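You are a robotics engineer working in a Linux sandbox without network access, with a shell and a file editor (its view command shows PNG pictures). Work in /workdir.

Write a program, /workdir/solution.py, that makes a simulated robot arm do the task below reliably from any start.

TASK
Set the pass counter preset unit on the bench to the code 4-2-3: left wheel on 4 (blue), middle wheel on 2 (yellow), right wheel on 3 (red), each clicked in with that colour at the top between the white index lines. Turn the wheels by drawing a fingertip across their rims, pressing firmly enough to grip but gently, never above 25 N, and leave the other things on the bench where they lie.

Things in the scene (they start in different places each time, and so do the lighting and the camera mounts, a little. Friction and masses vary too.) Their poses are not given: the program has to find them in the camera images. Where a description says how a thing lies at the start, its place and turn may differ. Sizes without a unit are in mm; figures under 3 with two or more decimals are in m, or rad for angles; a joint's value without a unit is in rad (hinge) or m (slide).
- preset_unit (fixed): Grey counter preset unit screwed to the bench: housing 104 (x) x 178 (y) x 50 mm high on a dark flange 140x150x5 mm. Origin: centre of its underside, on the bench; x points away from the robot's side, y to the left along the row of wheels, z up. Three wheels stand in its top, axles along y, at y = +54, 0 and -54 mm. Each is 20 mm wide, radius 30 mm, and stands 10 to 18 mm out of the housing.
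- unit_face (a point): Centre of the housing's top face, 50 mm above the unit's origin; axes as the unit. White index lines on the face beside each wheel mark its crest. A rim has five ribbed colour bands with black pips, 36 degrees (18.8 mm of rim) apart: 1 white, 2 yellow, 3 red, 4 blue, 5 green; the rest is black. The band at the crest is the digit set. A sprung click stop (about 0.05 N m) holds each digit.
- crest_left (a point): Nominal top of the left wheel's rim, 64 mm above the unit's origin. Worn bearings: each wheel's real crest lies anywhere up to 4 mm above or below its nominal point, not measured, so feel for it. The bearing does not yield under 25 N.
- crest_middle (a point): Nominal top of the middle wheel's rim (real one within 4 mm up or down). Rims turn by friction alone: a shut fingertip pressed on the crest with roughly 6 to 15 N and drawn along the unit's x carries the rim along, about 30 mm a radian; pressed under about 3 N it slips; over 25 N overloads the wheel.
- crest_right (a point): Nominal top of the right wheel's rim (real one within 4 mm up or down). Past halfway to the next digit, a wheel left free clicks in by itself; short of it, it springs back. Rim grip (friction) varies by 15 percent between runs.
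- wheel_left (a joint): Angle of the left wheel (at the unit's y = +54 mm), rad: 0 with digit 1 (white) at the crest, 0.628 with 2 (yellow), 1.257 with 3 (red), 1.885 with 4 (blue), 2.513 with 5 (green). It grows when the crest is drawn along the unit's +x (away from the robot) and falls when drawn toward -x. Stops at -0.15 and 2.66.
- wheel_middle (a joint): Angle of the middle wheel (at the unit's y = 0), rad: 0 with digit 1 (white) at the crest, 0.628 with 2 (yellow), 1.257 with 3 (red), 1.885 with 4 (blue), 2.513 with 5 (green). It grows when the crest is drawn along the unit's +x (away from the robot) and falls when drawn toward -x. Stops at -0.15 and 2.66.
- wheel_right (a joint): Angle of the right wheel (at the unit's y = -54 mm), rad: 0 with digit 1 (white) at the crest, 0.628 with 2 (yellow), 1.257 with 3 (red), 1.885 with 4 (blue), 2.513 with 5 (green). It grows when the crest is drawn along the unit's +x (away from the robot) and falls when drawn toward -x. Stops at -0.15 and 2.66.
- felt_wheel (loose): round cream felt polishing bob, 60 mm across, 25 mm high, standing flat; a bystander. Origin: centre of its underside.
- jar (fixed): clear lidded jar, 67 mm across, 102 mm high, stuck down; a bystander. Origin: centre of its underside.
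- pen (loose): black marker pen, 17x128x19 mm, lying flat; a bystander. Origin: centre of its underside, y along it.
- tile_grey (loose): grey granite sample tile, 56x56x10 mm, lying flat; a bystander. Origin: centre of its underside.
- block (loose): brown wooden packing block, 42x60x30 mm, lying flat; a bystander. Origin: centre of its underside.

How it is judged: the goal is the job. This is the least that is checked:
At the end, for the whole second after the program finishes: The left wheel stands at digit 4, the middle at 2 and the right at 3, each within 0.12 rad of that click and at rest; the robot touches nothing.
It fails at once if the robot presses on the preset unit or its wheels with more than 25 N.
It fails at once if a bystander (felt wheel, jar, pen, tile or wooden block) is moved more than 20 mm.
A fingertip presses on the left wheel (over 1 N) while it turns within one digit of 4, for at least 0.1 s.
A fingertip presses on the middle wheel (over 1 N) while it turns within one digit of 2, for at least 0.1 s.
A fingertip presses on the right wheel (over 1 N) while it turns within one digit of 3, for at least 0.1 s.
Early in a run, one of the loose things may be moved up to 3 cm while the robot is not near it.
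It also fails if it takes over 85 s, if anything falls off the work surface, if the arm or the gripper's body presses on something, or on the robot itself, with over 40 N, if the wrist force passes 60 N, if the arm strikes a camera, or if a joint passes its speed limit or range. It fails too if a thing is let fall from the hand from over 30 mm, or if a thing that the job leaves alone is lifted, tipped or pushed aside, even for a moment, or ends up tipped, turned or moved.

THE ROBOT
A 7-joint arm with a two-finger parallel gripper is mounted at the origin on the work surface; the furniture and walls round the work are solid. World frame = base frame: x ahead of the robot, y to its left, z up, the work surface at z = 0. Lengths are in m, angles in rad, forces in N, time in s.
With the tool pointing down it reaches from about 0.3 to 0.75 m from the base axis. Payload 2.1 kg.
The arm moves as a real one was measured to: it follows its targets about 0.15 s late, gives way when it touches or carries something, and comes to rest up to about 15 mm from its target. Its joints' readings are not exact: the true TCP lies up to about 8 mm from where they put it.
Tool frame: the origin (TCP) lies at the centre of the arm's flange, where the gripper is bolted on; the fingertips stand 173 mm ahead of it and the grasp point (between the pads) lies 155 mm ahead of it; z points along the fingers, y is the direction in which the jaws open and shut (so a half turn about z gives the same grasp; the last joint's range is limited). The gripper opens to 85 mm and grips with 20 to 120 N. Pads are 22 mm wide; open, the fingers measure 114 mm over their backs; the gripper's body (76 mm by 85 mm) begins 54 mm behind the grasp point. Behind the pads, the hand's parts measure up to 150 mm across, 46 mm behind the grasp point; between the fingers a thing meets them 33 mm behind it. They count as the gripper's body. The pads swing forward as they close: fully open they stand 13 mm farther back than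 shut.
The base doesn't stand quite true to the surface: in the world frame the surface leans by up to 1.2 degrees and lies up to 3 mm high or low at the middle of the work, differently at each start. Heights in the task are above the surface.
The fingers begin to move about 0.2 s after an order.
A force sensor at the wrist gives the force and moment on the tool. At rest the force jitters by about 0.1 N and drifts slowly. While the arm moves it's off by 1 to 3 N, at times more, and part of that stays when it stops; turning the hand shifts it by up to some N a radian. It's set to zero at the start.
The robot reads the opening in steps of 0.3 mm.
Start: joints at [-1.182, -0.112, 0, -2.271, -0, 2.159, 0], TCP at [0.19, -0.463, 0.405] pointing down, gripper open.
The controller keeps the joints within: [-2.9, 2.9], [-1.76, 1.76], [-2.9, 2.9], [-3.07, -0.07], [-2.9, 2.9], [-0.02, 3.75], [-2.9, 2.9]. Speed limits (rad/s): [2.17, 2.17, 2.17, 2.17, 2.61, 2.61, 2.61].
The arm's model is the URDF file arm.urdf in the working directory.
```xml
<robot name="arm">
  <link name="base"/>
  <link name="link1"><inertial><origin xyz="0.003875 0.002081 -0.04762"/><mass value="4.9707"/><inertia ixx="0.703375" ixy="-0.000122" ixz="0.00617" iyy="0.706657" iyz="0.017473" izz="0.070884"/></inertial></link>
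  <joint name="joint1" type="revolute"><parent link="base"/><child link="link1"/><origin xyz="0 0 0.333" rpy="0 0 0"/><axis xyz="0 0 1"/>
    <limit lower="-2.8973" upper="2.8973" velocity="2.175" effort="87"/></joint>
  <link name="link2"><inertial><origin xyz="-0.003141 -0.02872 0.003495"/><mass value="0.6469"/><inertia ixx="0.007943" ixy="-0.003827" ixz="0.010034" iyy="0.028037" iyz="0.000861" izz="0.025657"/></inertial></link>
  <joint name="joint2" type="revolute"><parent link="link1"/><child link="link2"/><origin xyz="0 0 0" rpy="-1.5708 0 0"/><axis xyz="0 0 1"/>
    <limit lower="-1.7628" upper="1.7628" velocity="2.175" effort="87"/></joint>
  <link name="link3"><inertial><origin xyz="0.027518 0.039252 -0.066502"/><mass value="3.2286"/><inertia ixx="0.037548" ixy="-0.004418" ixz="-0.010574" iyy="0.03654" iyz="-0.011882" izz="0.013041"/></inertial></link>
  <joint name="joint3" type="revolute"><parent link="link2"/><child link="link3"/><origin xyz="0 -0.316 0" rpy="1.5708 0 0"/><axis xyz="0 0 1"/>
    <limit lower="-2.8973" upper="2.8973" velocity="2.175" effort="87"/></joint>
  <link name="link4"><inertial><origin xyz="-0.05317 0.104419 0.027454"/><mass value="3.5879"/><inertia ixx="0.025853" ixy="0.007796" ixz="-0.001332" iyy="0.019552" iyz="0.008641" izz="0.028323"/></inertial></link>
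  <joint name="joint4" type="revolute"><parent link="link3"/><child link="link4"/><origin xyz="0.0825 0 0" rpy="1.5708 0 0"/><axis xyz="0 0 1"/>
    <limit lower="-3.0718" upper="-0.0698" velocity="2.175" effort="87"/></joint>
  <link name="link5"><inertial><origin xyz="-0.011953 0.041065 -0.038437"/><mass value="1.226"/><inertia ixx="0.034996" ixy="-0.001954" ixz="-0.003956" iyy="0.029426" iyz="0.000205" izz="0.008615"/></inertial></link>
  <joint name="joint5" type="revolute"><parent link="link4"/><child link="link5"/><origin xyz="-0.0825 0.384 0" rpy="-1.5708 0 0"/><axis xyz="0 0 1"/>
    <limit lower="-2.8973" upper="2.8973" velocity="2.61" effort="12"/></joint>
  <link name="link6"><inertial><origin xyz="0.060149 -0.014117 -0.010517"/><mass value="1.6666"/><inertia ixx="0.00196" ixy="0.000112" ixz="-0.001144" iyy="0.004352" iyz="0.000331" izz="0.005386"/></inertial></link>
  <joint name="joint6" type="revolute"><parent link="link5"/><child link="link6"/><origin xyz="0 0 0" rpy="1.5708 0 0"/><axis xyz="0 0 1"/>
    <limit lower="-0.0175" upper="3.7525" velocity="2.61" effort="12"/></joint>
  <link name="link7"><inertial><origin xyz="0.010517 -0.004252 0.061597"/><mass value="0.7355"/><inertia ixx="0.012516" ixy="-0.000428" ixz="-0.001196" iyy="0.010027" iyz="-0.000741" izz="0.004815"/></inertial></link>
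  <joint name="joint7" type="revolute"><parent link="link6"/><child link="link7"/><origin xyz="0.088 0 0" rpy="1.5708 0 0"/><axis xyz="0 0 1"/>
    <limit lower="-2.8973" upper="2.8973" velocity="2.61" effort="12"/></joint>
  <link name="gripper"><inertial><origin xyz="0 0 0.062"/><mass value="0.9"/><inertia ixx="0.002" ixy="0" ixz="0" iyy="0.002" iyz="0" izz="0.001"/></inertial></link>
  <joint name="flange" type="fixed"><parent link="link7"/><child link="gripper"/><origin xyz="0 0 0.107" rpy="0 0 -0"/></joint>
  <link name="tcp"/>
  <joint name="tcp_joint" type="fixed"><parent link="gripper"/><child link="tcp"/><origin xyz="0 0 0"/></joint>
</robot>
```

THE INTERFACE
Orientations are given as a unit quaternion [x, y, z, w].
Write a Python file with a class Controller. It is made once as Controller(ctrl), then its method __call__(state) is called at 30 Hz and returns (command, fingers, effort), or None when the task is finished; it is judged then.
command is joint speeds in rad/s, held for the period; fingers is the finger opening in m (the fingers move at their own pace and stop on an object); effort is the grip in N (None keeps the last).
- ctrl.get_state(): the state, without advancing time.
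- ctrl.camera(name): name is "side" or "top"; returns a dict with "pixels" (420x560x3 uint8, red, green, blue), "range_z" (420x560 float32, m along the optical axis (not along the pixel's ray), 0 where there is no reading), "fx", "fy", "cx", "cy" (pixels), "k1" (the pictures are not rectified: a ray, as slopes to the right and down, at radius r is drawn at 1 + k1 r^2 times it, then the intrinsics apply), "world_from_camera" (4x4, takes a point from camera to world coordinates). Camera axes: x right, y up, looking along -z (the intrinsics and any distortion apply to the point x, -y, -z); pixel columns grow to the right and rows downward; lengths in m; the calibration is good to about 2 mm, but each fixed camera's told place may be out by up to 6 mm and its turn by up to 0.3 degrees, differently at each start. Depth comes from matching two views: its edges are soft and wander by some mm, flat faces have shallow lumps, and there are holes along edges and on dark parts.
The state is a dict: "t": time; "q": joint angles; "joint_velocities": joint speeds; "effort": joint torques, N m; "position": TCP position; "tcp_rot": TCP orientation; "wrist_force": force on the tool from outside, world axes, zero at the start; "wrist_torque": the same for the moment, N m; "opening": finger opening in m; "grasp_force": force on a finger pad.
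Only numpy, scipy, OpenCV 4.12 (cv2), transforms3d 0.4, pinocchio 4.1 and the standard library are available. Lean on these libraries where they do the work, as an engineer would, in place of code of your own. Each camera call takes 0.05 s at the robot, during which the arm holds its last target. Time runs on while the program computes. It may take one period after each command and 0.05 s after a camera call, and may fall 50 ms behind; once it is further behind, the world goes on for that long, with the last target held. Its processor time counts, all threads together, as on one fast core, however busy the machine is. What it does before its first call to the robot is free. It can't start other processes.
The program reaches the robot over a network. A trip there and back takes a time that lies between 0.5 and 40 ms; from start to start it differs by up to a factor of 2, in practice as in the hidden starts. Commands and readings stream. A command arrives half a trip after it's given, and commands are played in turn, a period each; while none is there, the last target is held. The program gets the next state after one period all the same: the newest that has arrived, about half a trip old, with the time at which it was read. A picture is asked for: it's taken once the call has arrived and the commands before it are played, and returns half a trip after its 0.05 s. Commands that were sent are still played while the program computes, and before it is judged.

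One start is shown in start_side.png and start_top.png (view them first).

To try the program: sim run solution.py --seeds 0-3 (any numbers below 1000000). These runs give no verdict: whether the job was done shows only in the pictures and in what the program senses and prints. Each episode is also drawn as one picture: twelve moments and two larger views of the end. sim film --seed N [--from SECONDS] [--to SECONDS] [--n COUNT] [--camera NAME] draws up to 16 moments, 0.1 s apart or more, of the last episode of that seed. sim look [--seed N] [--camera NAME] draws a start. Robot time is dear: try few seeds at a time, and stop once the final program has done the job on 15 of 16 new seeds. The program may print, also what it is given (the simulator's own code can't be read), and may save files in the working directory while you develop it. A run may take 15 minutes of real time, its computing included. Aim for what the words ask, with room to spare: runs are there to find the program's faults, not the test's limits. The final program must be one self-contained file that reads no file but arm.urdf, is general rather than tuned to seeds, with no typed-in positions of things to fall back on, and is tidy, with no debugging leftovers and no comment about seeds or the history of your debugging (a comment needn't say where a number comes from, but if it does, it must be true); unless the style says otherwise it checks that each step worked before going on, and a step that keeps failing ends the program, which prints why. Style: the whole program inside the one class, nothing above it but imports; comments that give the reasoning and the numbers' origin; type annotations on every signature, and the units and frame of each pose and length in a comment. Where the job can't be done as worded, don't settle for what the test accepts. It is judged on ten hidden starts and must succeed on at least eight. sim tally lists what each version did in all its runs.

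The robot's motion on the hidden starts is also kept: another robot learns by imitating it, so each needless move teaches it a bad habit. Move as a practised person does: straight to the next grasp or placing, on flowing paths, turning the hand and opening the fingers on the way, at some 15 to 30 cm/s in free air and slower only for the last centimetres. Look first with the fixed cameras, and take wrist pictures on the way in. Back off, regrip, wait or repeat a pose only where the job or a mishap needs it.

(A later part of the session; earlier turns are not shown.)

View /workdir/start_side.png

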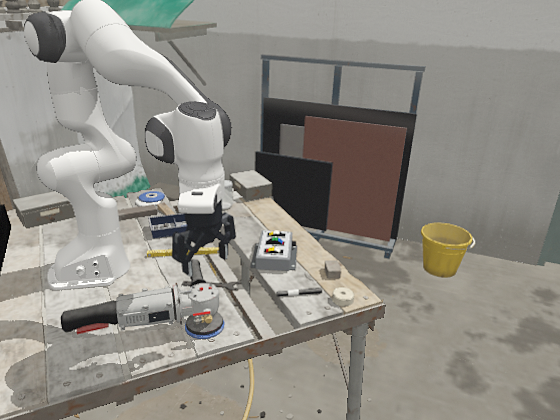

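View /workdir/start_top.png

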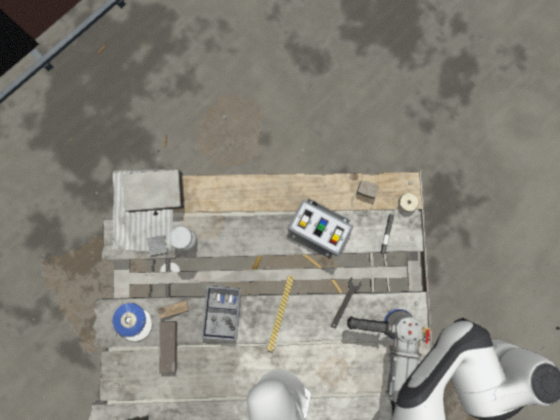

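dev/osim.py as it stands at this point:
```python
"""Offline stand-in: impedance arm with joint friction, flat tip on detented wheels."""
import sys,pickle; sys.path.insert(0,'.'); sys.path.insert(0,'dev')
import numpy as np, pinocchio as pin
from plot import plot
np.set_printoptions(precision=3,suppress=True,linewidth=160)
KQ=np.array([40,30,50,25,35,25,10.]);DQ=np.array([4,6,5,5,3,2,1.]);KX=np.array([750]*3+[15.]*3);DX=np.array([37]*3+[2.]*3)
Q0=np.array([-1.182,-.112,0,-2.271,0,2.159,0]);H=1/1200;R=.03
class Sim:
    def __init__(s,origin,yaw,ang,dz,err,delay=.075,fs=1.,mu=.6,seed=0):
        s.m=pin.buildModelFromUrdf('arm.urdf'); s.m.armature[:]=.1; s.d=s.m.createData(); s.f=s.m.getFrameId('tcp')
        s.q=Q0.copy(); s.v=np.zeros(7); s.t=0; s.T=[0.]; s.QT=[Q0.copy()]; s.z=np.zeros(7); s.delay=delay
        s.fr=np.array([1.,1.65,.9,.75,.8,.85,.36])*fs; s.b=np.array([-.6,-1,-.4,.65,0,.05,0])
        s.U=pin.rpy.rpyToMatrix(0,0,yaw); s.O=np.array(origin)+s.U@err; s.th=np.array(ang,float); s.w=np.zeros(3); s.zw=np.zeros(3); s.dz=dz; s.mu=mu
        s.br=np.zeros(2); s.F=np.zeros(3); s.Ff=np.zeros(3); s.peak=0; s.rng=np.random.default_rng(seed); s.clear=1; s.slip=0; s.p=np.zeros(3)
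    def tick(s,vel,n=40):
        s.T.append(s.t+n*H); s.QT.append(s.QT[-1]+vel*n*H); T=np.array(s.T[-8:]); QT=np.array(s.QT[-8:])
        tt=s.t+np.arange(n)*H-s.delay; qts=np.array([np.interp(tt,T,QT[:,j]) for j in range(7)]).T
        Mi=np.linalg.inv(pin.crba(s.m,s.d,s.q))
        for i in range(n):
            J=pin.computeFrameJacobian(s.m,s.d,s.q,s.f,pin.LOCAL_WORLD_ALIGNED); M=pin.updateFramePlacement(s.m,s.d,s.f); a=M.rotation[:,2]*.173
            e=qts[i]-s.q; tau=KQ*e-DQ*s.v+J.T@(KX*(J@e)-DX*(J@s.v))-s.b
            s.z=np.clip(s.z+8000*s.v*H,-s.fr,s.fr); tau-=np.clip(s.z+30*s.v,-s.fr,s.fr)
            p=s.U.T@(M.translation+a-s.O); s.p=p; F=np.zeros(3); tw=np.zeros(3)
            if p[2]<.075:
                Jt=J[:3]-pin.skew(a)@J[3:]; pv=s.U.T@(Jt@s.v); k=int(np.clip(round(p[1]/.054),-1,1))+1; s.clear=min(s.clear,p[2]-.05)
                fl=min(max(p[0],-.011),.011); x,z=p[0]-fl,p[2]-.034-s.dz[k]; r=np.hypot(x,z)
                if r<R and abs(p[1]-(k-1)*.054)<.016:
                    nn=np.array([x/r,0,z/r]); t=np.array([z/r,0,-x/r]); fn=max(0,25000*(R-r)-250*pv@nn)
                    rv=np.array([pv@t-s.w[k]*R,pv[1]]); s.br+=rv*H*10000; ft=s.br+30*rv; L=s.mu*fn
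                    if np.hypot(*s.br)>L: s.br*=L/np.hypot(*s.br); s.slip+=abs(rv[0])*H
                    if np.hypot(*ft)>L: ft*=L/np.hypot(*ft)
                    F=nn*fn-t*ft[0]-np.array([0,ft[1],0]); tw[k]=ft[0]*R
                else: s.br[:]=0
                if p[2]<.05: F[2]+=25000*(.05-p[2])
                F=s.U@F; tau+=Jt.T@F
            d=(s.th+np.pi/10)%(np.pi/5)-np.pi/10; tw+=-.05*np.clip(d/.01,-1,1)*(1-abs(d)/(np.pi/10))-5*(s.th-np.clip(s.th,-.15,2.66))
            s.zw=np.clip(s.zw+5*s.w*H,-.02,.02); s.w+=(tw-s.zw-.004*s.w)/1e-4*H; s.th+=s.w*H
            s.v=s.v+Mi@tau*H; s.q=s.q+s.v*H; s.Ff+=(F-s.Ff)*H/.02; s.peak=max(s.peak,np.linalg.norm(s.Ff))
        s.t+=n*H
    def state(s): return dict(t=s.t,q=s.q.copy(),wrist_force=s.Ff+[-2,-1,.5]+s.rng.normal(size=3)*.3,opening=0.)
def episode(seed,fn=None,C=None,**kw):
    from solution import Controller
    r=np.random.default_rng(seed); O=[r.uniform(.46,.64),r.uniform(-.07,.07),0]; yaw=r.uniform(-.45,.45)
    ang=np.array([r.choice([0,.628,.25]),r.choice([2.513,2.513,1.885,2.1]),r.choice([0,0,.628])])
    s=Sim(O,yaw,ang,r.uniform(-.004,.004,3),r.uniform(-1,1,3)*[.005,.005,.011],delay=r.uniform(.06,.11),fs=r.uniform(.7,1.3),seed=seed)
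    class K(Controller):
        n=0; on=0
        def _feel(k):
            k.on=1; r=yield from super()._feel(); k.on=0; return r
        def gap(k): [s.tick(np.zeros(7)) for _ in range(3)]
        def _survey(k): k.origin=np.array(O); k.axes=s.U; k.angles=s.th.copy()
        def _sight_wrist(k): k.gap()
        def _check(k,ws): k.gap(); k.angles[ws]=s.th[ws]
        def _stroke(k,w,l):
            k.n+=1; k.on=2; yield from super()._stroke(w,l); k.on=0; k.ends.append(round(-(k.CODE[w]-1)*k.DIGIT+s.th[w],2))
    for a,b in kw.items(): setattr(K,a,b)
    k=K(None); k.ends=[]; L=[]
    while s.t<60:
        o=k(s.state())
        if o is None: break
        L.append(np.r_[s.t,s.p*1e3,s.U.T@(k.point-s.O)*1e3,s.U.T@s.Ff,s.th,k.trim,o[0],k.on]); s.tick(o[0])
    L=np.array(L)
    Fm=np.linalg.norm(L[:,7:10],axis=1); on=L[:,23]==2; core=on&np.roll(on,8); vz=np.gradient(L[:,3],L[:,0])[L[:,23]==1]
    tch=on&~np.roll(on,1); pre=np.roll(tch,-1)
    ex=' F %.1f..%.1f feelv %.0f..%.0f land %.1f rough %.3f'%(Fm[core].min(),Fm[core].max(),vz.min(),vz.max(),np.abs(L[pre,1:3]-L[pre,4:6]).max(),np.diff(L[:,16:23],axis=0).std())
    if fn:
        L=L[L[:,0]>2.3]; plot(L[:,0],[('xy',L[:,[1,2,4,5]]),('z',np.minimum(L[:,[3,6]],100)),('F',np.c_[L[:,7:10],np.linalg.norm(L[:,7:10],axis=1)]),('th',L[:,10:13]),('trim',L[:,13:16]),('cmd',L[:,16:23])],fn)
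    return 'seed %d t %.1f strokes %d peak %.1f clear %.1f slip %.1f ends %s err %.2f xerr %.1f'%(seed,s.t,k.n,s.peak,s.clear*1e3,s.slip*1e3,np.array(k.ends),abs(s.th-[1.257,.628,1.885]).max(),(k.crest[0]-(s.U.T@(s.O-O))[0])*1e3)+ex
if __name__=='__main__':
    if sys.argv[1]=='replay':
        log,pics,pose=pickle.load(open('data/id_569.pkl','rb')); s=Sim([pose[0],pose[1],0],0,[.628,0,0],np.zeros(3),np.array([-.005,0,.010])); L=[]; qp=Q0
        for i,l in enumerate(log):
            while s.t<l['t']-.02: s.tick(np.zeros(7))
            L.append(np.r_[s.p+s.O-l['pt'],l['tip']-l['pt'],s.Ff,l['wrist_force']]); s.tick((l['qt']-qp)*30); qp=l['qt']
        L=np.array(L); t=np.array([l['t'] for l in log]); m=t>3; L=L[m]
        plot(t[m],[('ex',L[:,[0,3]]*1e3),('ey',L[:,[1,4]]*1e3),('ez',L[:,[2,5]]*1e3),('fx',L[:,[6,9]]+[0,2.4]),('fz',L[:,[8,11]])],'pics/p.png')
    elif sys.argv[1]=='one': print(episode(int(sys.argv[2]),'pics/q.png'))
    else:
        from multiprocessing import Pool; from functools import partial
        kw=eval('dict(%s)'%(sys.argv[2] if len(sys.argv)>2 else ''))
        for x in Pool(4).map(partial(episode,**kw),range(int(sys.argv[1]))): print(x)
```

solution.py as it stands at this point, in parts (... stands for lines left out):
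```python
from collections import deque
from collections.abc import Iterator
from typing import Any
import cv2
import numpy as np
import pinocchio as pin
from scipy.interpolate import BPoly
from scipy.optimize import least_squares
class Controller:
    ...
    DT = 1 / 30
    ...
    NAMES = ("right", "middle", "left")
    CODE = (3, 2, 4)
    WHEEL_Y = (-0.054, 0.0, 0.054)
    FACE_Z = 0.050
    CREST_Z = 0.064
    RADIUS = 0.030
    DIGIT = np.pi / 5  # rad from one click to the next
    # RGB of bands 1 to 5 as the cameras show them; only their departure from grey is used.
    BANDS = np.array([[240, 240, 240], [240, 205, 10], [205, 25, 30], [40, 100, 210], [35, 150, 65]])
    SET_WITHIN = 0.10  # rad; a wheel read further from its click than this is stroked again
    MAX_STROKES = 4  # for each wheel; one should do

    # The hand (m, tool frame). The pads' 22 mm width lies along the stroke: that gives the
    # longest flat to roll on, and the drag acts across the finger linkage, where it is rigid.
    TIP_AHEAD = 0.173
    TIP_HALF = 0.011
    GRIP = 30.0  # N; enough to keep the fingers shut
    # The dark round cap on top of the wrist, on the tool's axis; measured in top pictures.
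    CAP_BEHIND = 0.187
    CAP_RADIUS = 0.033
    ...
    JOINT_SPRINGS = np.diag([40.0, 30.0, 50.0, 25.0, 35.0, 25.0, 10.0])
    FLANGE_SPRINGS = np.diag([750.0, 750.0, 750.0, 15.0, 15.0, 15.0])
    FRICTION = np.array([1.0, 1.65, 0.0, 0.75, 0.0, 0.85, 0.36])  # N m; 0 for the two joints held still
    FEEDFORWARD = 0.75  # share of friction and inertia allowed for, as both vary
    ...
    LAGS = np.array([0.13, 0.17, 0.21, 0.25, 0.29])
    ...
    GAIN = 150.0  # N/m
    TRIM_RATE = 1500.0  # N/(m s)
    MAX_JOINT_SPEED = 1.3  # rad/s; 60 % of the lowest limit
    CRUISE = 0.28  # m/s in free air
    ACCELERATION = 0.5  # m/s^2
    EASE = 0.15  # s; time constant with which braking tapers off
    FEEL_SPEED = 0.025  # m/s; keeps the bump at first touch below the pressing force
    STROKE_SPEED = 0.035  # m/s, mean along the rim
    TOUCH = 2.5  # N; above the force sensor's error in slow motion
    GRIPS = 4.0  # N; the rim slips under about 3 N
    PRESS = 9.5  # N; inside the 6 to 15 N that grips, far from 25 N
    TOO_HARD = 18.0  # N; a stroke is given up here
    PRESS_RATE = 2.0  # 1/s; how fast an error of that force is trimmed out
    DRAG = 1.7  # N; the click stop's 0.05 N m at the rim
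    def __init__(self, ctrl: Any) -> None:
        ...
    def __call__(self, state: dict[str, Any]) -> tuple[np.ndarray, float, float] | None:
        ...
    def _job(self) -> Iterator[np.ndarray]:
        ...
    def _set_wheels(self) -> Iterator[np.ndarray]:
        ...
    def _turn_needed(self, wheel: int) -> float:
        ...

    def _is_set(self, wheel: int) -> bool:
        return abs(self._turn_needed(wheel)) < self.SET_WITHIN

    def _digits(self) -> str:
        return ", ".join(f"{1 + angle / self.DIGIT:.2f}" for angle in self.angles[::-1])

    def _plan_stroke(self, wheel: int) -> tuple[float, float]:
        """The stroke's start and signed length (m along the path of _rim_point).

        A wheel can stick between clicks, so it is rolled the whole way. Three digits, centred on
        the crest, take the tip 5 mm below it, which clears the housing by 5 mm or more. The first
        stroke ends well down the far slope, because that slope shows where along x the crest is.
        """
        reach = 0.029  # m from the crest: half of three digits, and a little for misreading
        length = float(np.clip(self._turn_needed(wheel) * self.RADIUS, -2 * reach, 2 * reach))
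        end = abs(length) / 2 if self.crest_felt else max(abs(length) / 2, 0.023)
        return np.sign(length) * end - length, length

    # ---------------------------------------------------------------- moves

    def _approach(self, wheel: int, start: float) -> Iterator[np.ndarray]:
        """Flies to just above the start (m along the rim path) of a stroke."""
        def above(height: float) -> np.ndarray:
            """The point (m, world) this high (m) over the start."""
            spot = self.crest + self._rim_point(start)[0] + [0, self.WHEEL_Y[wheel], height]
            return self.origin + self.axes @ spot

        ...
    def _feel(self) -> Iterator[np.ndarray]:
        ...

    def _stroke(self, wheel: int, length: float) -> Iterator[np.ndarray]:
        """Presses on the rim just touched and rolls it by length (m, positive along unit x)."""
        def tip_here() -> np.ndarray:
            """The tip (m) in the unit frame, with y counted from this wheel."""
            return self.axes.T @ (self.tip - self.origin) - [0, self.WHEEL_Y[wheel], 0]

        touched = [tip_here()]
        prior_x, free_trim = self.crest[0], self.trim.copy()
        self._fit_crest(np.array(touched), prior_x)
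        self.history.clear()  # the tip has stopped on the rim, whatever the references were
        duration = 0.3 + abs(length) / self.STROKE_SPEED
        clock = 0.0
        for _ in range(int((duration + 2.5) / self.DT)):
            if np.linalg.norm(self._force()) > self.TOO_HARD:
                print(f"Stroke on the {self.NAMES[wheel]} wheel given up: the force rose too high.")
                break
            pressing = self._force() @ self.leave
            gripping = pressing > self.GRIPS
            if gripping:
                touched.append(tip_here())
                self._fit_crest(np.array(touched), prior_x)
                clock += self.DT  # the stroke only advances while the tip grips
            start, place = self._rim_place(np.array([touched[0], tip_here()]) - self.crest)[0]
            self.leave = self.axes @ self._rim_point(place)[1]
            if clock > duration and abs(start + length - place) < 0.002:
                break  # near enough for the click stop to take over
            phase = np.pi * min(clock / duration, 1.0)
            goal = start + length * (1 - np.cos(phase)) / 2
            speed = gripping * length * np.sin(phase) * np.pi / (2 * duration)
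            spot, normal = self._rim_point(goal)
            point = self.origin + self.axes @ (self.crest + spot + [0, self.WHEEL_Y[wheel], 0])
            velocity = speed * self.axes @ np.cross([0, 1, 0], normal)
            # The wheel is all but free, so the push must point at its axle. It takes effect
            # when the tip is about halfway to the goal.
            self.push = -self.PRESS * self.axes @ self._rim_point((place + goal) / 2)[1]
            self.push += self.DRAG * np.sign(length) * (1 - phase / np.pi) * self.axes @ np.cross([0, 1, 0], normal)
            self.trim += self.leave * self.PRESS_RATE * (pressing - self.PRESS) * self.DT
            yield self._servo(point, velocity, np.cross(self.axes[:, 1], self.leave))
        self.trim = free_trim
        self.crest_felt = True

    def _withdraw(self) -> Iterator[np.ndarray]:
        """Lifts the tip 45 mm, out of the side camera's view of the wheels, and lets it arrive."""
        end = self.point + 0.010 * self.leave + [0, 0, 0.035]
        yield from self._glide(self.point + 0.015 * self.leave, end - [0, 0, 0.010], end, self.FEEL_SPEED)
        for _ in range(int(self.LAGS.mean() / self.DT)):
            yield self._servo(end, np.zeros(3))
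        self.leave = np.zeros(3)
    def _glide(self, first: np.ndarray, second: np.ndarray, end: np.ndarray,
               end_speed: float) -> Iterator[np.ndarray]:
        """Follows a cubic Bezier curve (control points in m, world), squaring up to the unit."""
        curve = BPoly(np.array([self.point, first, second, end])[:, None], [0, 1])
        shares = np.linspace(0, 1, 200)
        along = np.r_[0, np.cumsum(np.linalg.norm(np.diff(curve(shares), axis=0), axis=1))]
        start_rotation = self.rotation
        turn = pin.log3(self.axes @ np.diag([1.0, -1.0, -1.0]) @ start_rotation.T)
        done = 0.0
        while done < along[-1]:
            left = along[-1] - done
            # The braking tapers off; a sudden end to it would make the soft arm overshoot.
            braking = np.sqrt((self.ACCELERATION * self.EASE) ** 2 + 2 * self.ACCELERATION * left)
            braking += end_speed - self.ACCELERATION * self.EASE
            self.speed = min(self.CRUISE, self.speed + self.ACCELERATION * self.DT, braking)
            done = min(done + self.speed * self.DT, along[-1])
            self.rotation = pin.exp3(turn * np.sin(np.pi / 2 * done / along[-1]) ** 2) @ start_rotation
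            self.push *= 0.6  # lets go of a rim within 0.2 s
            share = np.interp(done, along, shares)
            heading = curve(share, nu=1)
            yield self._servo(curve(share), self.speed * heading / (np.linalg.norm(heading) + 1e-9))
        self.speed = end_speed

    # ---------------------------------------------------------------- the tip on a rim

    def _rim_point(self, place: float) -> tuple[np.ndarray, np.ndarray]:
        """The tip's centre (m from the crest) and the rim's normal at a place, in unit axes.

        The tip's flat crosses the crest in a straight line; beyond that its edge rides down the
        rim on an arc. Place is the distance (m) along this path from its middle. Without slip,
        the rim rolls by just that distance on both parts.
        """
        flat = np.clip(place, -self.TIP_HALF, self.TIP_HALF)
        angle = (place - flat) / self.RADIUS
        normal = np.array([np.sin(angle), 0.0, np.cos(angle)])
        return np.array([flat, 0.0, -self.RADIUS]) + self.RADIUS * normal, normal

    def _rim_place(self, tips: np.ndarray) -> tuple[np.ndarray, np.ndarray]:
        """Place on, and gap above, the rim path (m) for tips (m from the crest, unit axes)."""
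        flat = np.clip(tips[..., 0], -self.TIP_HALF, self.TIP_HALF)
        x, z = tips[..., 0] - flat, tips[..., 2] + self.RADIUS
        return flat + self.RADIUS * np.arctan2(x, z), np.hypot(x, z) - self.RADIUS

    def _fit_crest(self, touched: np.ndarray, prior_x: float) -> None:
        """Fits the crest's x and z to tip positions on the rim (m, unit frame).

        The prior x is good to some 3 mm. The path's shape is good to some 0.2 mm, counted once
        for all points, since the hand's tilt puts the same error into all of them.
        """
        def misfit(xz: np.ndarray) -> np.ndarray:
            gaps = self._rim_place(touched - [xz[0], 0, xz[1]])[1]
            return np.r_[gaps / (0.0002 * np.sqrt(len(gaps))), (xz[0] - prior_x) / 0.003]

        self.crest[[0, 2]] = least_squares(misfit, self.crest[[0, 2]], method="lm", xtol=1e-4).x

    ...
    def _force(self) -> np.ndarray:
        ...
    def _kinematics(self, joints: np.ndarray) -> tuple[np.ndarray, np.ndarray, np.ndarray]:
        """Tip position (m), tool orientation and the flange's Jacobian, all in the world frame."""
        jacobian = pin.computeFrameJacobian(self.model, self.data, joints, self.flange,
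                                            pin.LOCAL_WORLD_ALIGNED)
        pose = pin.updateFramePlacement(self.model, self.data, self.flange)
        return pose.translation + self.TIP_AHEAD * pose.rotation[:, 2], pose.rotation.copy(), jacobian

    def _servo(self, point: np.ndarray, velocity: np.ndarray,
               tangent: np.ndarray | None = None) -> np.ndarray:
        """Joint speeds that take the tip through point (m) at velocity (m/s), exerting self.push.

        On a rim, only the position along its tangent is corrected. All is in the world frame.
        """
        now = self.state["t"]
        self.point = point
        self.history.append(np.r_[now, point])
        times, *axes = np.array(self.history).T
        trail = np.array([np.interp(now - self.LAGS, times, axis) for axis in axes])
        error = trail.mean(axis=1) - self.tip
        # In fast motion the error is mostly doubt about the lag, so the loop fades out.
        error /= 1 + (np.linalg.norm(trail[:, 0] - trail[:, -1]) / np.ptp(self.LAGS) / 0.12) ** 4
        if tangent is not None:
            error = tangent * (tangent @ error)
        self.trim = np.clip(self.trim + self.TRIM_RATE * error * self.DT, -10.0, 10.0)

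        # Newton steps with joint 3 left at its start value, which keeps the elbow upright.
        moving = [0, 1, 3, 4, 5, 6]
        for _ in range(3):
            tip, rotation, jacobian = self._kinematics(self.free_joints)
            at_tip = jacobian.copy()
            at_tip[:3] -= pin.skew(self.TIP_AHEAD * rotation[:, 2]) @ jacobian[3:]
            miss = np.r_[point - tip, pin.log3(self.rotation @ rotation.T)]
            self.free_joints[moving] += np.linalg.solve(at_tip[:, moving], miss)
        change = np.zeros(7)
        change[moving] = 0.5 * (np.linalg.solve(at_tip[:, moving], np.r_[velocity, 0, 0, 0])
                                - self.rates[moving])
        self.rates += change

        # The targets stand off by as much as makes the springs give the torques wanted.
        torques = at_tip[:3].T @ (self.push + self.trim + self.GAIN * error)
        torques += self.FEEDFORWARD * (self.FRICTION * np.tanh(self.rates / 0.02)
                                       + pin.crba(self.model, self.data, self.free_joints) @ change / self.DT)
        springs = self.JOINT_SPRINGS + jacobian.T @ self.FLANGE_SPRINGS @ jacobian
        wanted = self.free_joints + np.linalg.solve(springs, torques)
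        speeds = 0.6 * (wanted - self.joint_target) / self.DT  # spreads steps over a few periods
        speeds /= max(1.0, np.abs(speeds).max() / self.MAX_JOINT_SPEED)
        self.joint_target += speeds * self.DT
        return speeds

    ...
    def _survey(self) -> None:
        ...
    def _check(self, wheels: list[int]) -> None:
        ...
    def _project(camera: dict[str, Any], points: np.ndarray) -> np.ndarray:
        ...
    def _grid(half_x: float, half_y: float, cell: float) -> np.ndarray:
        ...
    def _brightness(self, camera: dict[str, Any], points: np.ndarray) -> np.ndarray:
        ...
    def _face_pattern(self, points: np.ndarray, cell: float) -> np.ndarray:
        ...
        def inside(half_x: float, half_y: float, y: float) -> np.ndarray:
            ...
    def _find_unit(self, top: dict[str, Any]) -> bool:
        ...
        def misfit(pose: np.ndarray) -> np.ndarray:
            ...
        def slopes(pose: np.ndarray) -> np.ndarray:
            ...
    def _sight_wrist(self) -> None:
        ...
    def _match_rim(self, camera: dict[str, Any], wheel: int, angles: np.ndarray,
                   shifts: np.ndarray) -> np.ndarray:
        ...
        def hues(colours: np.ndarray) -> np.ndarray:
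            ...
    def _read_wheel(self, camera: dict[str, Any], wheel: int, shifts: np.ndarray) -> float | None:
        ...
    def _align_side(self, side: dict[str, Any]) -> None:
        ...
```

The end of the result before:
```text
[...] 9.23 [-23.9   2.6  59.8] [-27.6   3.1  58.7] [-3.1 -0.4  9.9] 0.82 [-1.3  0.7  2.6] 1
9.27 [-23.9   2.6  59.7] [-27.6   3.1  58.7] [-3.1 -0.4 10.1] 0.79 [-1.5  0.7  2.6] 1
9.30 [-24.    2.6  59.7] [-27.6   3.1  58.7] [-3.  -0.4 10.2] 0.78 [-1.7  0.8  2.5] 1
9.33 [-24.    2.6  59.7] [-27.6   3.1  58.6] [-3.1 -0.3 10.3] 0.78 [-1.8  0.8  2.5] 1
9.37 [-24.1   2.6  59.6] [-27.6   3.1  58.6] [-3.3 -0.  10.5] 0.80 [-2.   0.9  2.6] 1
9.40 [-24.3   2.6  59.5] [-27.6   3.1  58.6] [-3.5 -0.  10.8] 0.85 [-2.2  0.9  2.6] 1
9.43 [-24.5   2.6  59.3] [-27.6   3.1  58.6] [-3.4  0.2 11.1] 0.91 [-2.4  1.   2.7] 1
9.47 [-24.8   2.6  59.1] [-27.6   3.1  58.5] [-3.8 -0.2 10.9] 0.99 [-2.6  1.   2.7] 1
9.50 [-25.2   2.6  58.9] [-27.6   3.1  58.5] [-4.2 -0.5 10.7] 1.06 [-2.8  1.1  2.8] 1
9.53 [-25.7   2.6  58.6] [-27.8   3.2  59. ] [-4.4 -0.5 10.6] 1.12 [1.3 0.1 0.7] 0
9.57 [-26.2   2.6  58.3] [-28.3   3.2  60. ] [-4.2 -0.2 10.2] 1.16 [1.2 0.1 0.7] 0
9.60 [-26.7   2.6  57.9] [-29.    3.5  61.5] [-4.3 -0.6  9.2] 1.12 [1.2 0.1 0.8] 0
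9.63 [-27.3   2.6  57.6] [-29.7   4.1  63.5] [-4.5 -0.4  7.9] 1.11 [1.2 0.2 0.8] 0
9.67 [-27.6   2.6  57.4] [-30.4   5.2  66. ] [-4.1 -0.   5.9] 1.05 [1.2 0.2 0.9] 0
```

```bash
cd /workdir; python - <<'E'
s=open('solution.py').read()
def rep(a,b):
    global s
    assert s.count(a)==1,a
    s=s.replace(a,b)
def between(a,b,new):
    global s
    i=s.index(a); j=s.index(b,i); s=s[:i]+new+s[j:]
between("    # The hand (m, tool","    GRIP =",'''    # The hand (m, tool frame). The pads' width lies along the stroke, so that the drag acts
    # across the finger linkage and cannot open it.
    TIP_AHEAD = 0.173
    # Fitted to the tip's path over the rims: a flat between two rounded corners.
    TIP_HALF_FLAT = 0.0062
    TIP_CORNER = 0.0035
''')
between("        flat = np.clip(place","    def _rim_place",'''        arc = self.RADIUS + self.TIP_CORNER
        flat = np.clip(place, -self.TIP_HALF_FLAT, self.TIP_HALF_FLAT)
        normal = np.array([np.sin((place - flat) / arc), 0.0, np.cos((place - flat) / arc)])
        return np.array([flat, 0.0, -arc]) + arc * normal, normal

''')
between("        flat = np.clip(tips","    def _fit_crest",'''        arc = self.RADIUS + self.TIP_CORNER
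        flat = np.clip(tips[..., 0], -self.TIP_HALF_FLAT, self.TIP_HALF_FLAT)
        x, z = tips[..., 0] - flat, tips[..., 2] + arc
        return flat + arc * np.arctan2(x, z), np.hypot(x, z) - arc

''')
rep("beyond that its edge rides","beyond that its corner rides")
between("    def _plan_stroke","    # ---------------------------------------------------------------- moves",'''    def _plan_stroke(self, wheel: int) -> tuple[float, float]:
        """The stroke's start and signed length (m along the path of _rim_point).

        A wheel can stick from about 5 mm off a click, so it is rolled all but the last millimetre.
        Three digits, centred on the crest, take the tip 7 mm below it; the housing is at least
        10 mm below. The first stroke ends down the far slope, which shows where along x the crest is.
        """
        turn = self._turn_needed(wheel)
        length = min(abs(turn), 3 * self.DIGIT) * self.RADIUS - 0.001
        end = length / 2 if self.crest_felt else max(length / 2, 0.019)
        return np.sign(turn) * (end - length), np.sign(turn) * length

''')
between("        touched = [tip_here()]","        self.crest_felt = True",'''        touched = [tip_here()]
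        prior_x = self.crest[0]
        self._fit_crest(np.array(touched), prior_x)
        self.history.clear()  # the tip has stopped on the rim, whatever the references were
        duration = 0.3 + abs(length) / self.STROKE_SPEED
        clock = 0.0
        press, draw = self.PRESS, 0.0  # N, trimmed as it goes: into the rim and along it
        for _ in range(int((duration + 2.5) / self.DT)):
            if np.linalg.norm(self._force()) > self.TOO_HARD:
                print(f"Stroke on the {self.NAMES[wheel]} wheel given up: the force rose too high.")
                break
            pressing = self._force() @ self.leave
            gripping = pressing > self.GRIPS
            if gripping:
                touched.append(tip_here())
                self._fit_crest(np.array(touched), prior_x)
                clock += self.DT  # the stroke only advances while the tip grips
            start, place = self._rim_place(np.array([touched[0], tip_here()]) - self.crest)[0]
            self.leave = self._rim_axes(place)[1]
            if clock > duration and abs(start + length - place) < 0.002:
                break  # near enough for the click stop to take over

            phase = np.pi * min(clock / duration, 1.0)
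            goal = start + length * (1 - np.cos(phase)) / 2
            speed = gripping * length * np.sin(phase) * np.pi / (2 * duration)
            spot = self.crest + self._rim_point(goal) + [0, self.WHEEL_Y[wheel], 0]
            behind = self._follow(self.origin + self.axes @ spot) @ self._rim_axes(place)[0]
            draw += self.TRIM_RATE * behind * self.DT
            press += self.PRESS_RATE * (self.PRESS - pressing) * self.DT
            # The click stop holds back most at the start, and pulls the wheel in at the end.
            drag = self.DRAG * np.sign(length) * (1 - phase / np.pi)
            # The wheel is all but free, so the press must point at its axle. It takes effect
            # when the tip is about halfway to the goal.
            tangent, normal = self._rim_axes((place + goal) / 2)
            self.push = (drag + draw + self.GAIN * behind) * tangent - press * normal
            yield self._drive(speed * self._rim_axes(goal)[0], self.push)
''')
rep("self._rim_point(start)[0]","self._rim_point(start)")
between("    def _rim_point","    def _rim_place",'''    def _rim_point(self, place: float) -> np.ndarray:
        """The tip's centre (m from the crest, unit axes) at a place on its path over the rim.

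        The tip's flat crosses the crest in a straight line; beyond that its corner rides down the
        rim on an arc. Place is the distance (m) along this path from its middle. Without slip,
        the rim rolls by just that distance on both parts.
        """
        flat = np.clip(place, -self.TIP_HALF_FLAT, self.TIP_HALF_FLAT)
        slope = (place - flat) / self.ARC
        return np.array([flat + self.ARC * np.sin(slope), 0.0, self.ARC * (np.cos(slope) - 1)])

    def _rim_axes(self, place: float) -> tuple[np.ndarray, np.ndarray]:
        """The path's tangent and outward normal (world) at a place (m) on it."""
        slope = (place - np.clip(place, -self.TIP_HALF_FLAT, self.TIP_HALF_FLAT)) / self.ARC
        tangent, _, normal = (self.axes @ pin.rpy.rpyToMatrix(0, slope, 0)).T
        return tangent, normal

''')
rep("        arc = self.RADIUS + self.TIP_CORNER\n",""); rep("tips[..., 2] + arc","tips[..., 2] + self.ARC"); rep("flat + arc * np.arctan2(x, z), np.hypot(x, z) - arc","flat + self.ARC * np.arctan2(x, z), np.hypot(x, z) - self.ARC")
between("    # Fitted to the tip's path","    GRIP =",'''    # Fitted to the tip's path over the rims: a flat between corners rounded to 3.5 mm.
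    TIP_HALF_FLAT = 0.0062
    ARC = RADIUS + 0.0035
''')
between("    def _servo","        # Newton",'''    def _follow(self, point: np.ndarray) -> np.ndarray:
        """Makes point the reference; returns how far the tip is from where it is due (m, world)."""
        now = self.state["t"]
        self.point = point
        self.history.append(np.r_[now, point])
        times, *axes = np.array(self.history).T
        trail = np.array([np.interp(now - self.LAGS, times, axis) for axis in axes])
        # In fast motion the error is mostly doubt about the lag, so it fades out from 12 cm/s.
        speed = np.linalg.norm(trail[:, 0] - trail[:, -1]) / np.ptp(self.LAGS)
        return (trail.mean(axis=1) - self.tip) / (1 + (speed / 0.12) ** 4)

    def _servo(self, point: np.ndarray, velocity: np.ndarray) -> np.ndarray:
        """Joint speeds that take the free tip through point (m) at velocity (m/s), both world."""
        error = self._follow(point)
        self.trim = np.clip(self.trim + self.TRIM_RATE * error * self.DT, -8.0, 8.0)
        self.push *= 0.6  # lets go of a rim within 0.2 s
        return self._drive(velocity, self.push + self.GAIN * error)

    def _drive(self, velocity: np.ndarray, force: np.ndarray) -> np.ndarray:
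        """Joint speeds for the reference, moving at velocity (m/s) and exerting force (N), world."""
''')
rep("            self.push *= 0.6  # lets go of a rim within 0.2 s\n            share","            share")
rep("np.r_[point - tip,","np.r_[self.point - tip,")
rep("(self.push + self.trim + self.GAIN * error)","(force + self.trim)")
open('solution.py','w').write(s)
s=open('dev/osim.py').read()
rep("fl=min(max(p[0],-.011),.011); x,z=p[0]-fl,p[2]-.034-s.dz[k]","fl=min(max(p[0],-.0062),.0062); x,z=p[0]-fl,p[2]-.0305-s.dz[k]")
rep("if r<R and","if r<.0335 and"); rep("25000*(R-r)","25000*(.0335-r)"); rep("-.02,.02); s.w","-.024,.024); s.w")
rep("r.uniform(-.004,.004,3)","r.choice([-.004,-.004,.004],3)")
open('dev/osim.py','w').write(s)
E
export OMP_NUM_THREADS=1; python dev/osim.py one 11; for k in "" "STROKE_SPEED=.03,GAIN=250" "TRIM_RATE=1000,DRAG=2.2" ; do echo $k; python dev/osim.py 12 $k| grep -v ^Code; done
```

View /workdir/pics/q.png

```text
Code set; wheels read, left to right: 4.00, 2.00, 3.00
seed 11 t 12.7 strokes 3 peak 16.0 clear 0.2 slip 5.7 ends [-0.06  0.   -0.07] err 0.00 xerr 0.2 F 1.8..16.0 feelv -85..-7 land 1.3 rough 0.045

seed 0 t 13.2 strokes 3 peak 15.8 clear 1.0 slip 3.5 ends [-0.01 -0.05 -0.04] err 0.00 xerr 0.1 F 6.4..15.7 feelv -89..-6 land 1.7 rough 0.036
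seed 1 t 13.5 strokes 3 peak 13.6 clear 2.4 slip 1.7 ends [-0.08 -0.02 -0.07] err 0.00 xerr -0.0 F 8.3..13.6 feelv -84..-7 land 2.0 rough 0.034
seed 2 t 12.7 strokes 3 peak 12.8 clear 4.8 slip 4.2 ends [-0.06 -0.03 -0.08] err 0.00 xerr 0.1 F 2.2..12.8 feelv -88..1 land 1.6 rough 0.043
seed 3 t 12.2 strokes 3 peak 12.4 clear 2.2 slip 2.6 ends [-0.06 -0.01 -0.09] err 0.00 xerr 0.1 F 3.6..12.4 feelv -82..1 land 1.2 rough 0.041
seed 4 t 13.1 strokes 3 peak 14.3 clear -0.2 slip 2.5 ends [-0.06 -0.01 -0.07] err 0.00 xerr 0.0 F 5.3..14.2 feelv -94..0 land 2.4 rough 0.036
seed 5 t 13.4 strokes 3 peak 13.2 clear -0.1 slip 3.4 ends [-0.02 -0.07 -0.05] err 0.00 xerr 0.0 F 7.6..13.1 feelv -93..-10 land 1.4 rough 0.034
seed 6 t 12.6 strokes 3 peak 11.7 clear 1.5 slip 2.9 ends [-0.08 -0.04 -0.08] err 0.00 xerr 0.0 F 7.1..11.3 feelv -85..-6 land 0.7 rough 0.037
seed 7 t 13.1 strokes 3 peak 13.1 clear 0.9 slip 2.7 ends [-0.07 -0.06 -0.05] err 0.00 xerr 0.1 F 4.5..13.1 feelv -89..-3 land 1.2 rough 0.038
seed 8 t 13.0 strokes 3 peak 12.3 clear 2.4 slip 1.2 ends [-0.05 -0.03 -0.06] err 0.00 xerr 0.0 F 7.0..12.3 feelv -86..-10 land 1.0 rough 0.034
seed 9 t 13.0 strokes 3 peak 12.6 clear 10.2 slip 1.3 ends [-0.08 -0.01 -0.05] err 0.00 xerr 0.0 F 5.9..12.6 feelv -91..-5 land 1.4 rough 0.033
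seed 10 t 12.6 strokes 3 peak 13.3 clear -0.2 slip 3.1 ends [-0.03 -0.04  0.01] err 0.00 xerr -0.0 F 7.1..13.3 feelv -94..-0 land 1.9 rough 0.038
seed 11 t 12.7 strokes 3 peak 16.0 clear 0.2 slip 5.7 ends [-0.06  0.   -0.07] err 0.00 xerr 0.2 F 1.8..16.0 feelv -85..-7 land 1.3 rough 0.045
STROKE_SPEED=.03,GAIN=250
seed 0 t 13.8 strokes 3 peak 15.1 clear 1.4 slip 3.5 ends [ 0.01 -0.01 -0.02] err 0.00 xerr 0.0 F 7.0..15.0 feelv -91..-4 land 1.7 rough 0.035
seed 1 t 14.1 strokes 3 peak 13.3 clear 2.6 slip 1.7 ends [-0.04 -0.01 -0.06] err 0.00 xerr -0.0 F 8.5..13.2 feelv -87..-7 land 1.2 rough 0.033
seed 2 t 13.3 strokes 3 peak 13.0 clear 4.8 slip 2.4 ends [-0.02 -0.01 -0.04] err 0.00 xerr 0.1 F 2.8..13.0 feelv -91..2 land 1.1 rough 0.041
seed 3 t 13.1 strokes 3 peak 12.3 clear 2.3 slip 2.4 ends [-0.04 -0.03 -0.07] err 0.00 xerr 0.0 F 4.2..12.3 feelv -85..2 land 1.3 rough 0.036
seed 4 t 13.7 strokes 3 peak 12.7 clear 0.4 slip 2.3 ends [-0.   -0.   -0.04] err 0.00 xerr 0.0 F 5.8..12.7 feelv -97..1 land 2.2 rough 0.035
seed 5 t 13.5 strokes 3 peak 14.4 clear -0.4 slip 3.4 ends [ 0.   -0.08  0.01] err 0.00 xerr 0.0 F 6.1..14.2 feelv -94..-4 land 1.1 rough 0.033
seed 6 t 13.2 strokes 3 peak 12.3 clear 1.2 slip 2.8 ends [-0.05 -0.03 -0.06] err 0.00 xerr 0.0 F 7.4..12.3 feelv -88..-6 land 0.9 rough 0.035
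seed 7 t 13.7 strokes 3 peak 13.0 clear 0.9 slip 4.2 ends [ 0.   -0.02 -0.04] err 0.00 xerr 0.1 F 4.7..12.9 feelv -92..-1 land 1.2 rough 0.036
seed 8 t 13.6 strokes 3 peak 12.0 clear 2.4 slip 1.6 ends [-0.02 -0.02 -0.05] err 0.00 xerr 0.0 F 7.4..12.0 feelv -88..-9 land 1.0 rough 0.034
seed 9 t 13.6 strokes 3 peak 12.5 clear 10.3 slip 1.5 ends [-0.02 -0.01 -0.04] err 0.00 xerr 0.0 F 6.9..12.5 feelv -95..-4 land 1.4 rough 0.032
seed 10 t 13.1 strokes 3 peak 12.8 clear 0.7 slip 2.2 ends [-0. -0.  0.] err 0.00 xerr -0.0 F 7.4..12.8 feelv -96..0 land 1.6 rough 0.036
seed 11 t 13.2 strokes 3 peak 16.0 clear 1.8 slip 4.1 ends [-0.03 -0.   -0.11] err 0.00 xerr 0.1 F 1.8..16.0 feelv -87..-6 land 1.2 rough 0.041
TRIM_RATE=1000,DRAG=2.2
seed 0 t 14.1 strokes 3 peak 14.6 clear 0.8 slip 3.9 ends [-0.02 -0.05 -0.03] err 0.00 xerr 0.0 F 7.7..14.6 feelv -89..-5 land 1.1 rough 0.036
seed 1 t 13.8 strokes 3 peak 13.3 clear 2.8 slip 1.9 ends [-0.08 -0.02 -0.09] err 0.00 xerr -0.0 F 8.8..13.3 feelv -84..-7 land 1.8 rough 0.034
seed 2 t 12.8 strokes 3 peak 12.9 clear 4.8 slip 3.1 ends [-0.06 -0.05 -0.07] err 0.00 xerr 0.1 F 2.8..12.9 feelv -88..1 land 1.1 rough 0.043
seed 3 t 12.1 strokes 3 peak 12.5 clear 2.2 slip 2.6 ends [-0.06  0.04 -0.1 ] err 0.00 xerr 0.1 F 3.9..12.4 feelv -82..1 land 1.0 rough 0.042
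seed 4 t 13.1 strokes 3 peak 12.7 clear -0.1 slip 2.3 ends [-0.05 -0.03 -0.08] err 0.00 xerr 0.0 F 5.9..12.7 feelv -93..0 land 1.7 rough 0.036
seed 5 t 13.7 strokes 3 peak 12.8 clear -0.0 slip 3.4 ends [-0.01 -0.07 -0.05] err 0.00 xerr -0.0 F 7.3..12.8 feelv -92..-9 land 1.6 rough 0.034
seed 6 t 12.6 strokes 3 peak 11.7 clear 1.6 slip 3.1 ends [-0.06 -0.03 -0.1 ] err 0.00 xerr 0.0 F 7.6..11.2 feelv -85..-7 land 1.0 rough 0.037
seed 7 t 13.5 strokes 3 peak 12.9 clear 0.8 slip 3.8 ends [-0.05 -0.04 -0.08] err 0.00 xerr 0.1 F 4.8..12.9 feelv -89..-3 land 1.3 rough 0.037
seed 8 t 12.9 strokes 3 peak 12.1 clear 2.4 slip 1.5 ends [-0.04 -0.01 -0.07] err 0.00 xerr 0.0 F 7.5..12.1 feelv -85..-10 land 0.9 rough 0.035
seed 9 t 13.0 strokes 3 peak 12.7 clear 10.3 slip 1.1 ends [-0.09 -0.02 -0.08] err 0.00 xerr 0.0 F 6.4..12.7 feelv -91..-6 land 1.2 rough 0.034
seed 10 t 12.7 strokes 3 peak 13.0 clear -0.1 slip 2.9 ends [-0.01 -0.05 -0.01] err 0.00 xerr -0.0 F 7.4..13.0 feelv -94..-0 land 1.8 rough 0.037
seed 11 t 12.6 strokes 3 peak 15.5 clear 0.1 slip 5.3 ends [-0.07 -0.04 -0.08] err 0.00 xerr 0.1 F 2.9..15.5 feelv -85..-7 land 1.4 rough 0.046
```

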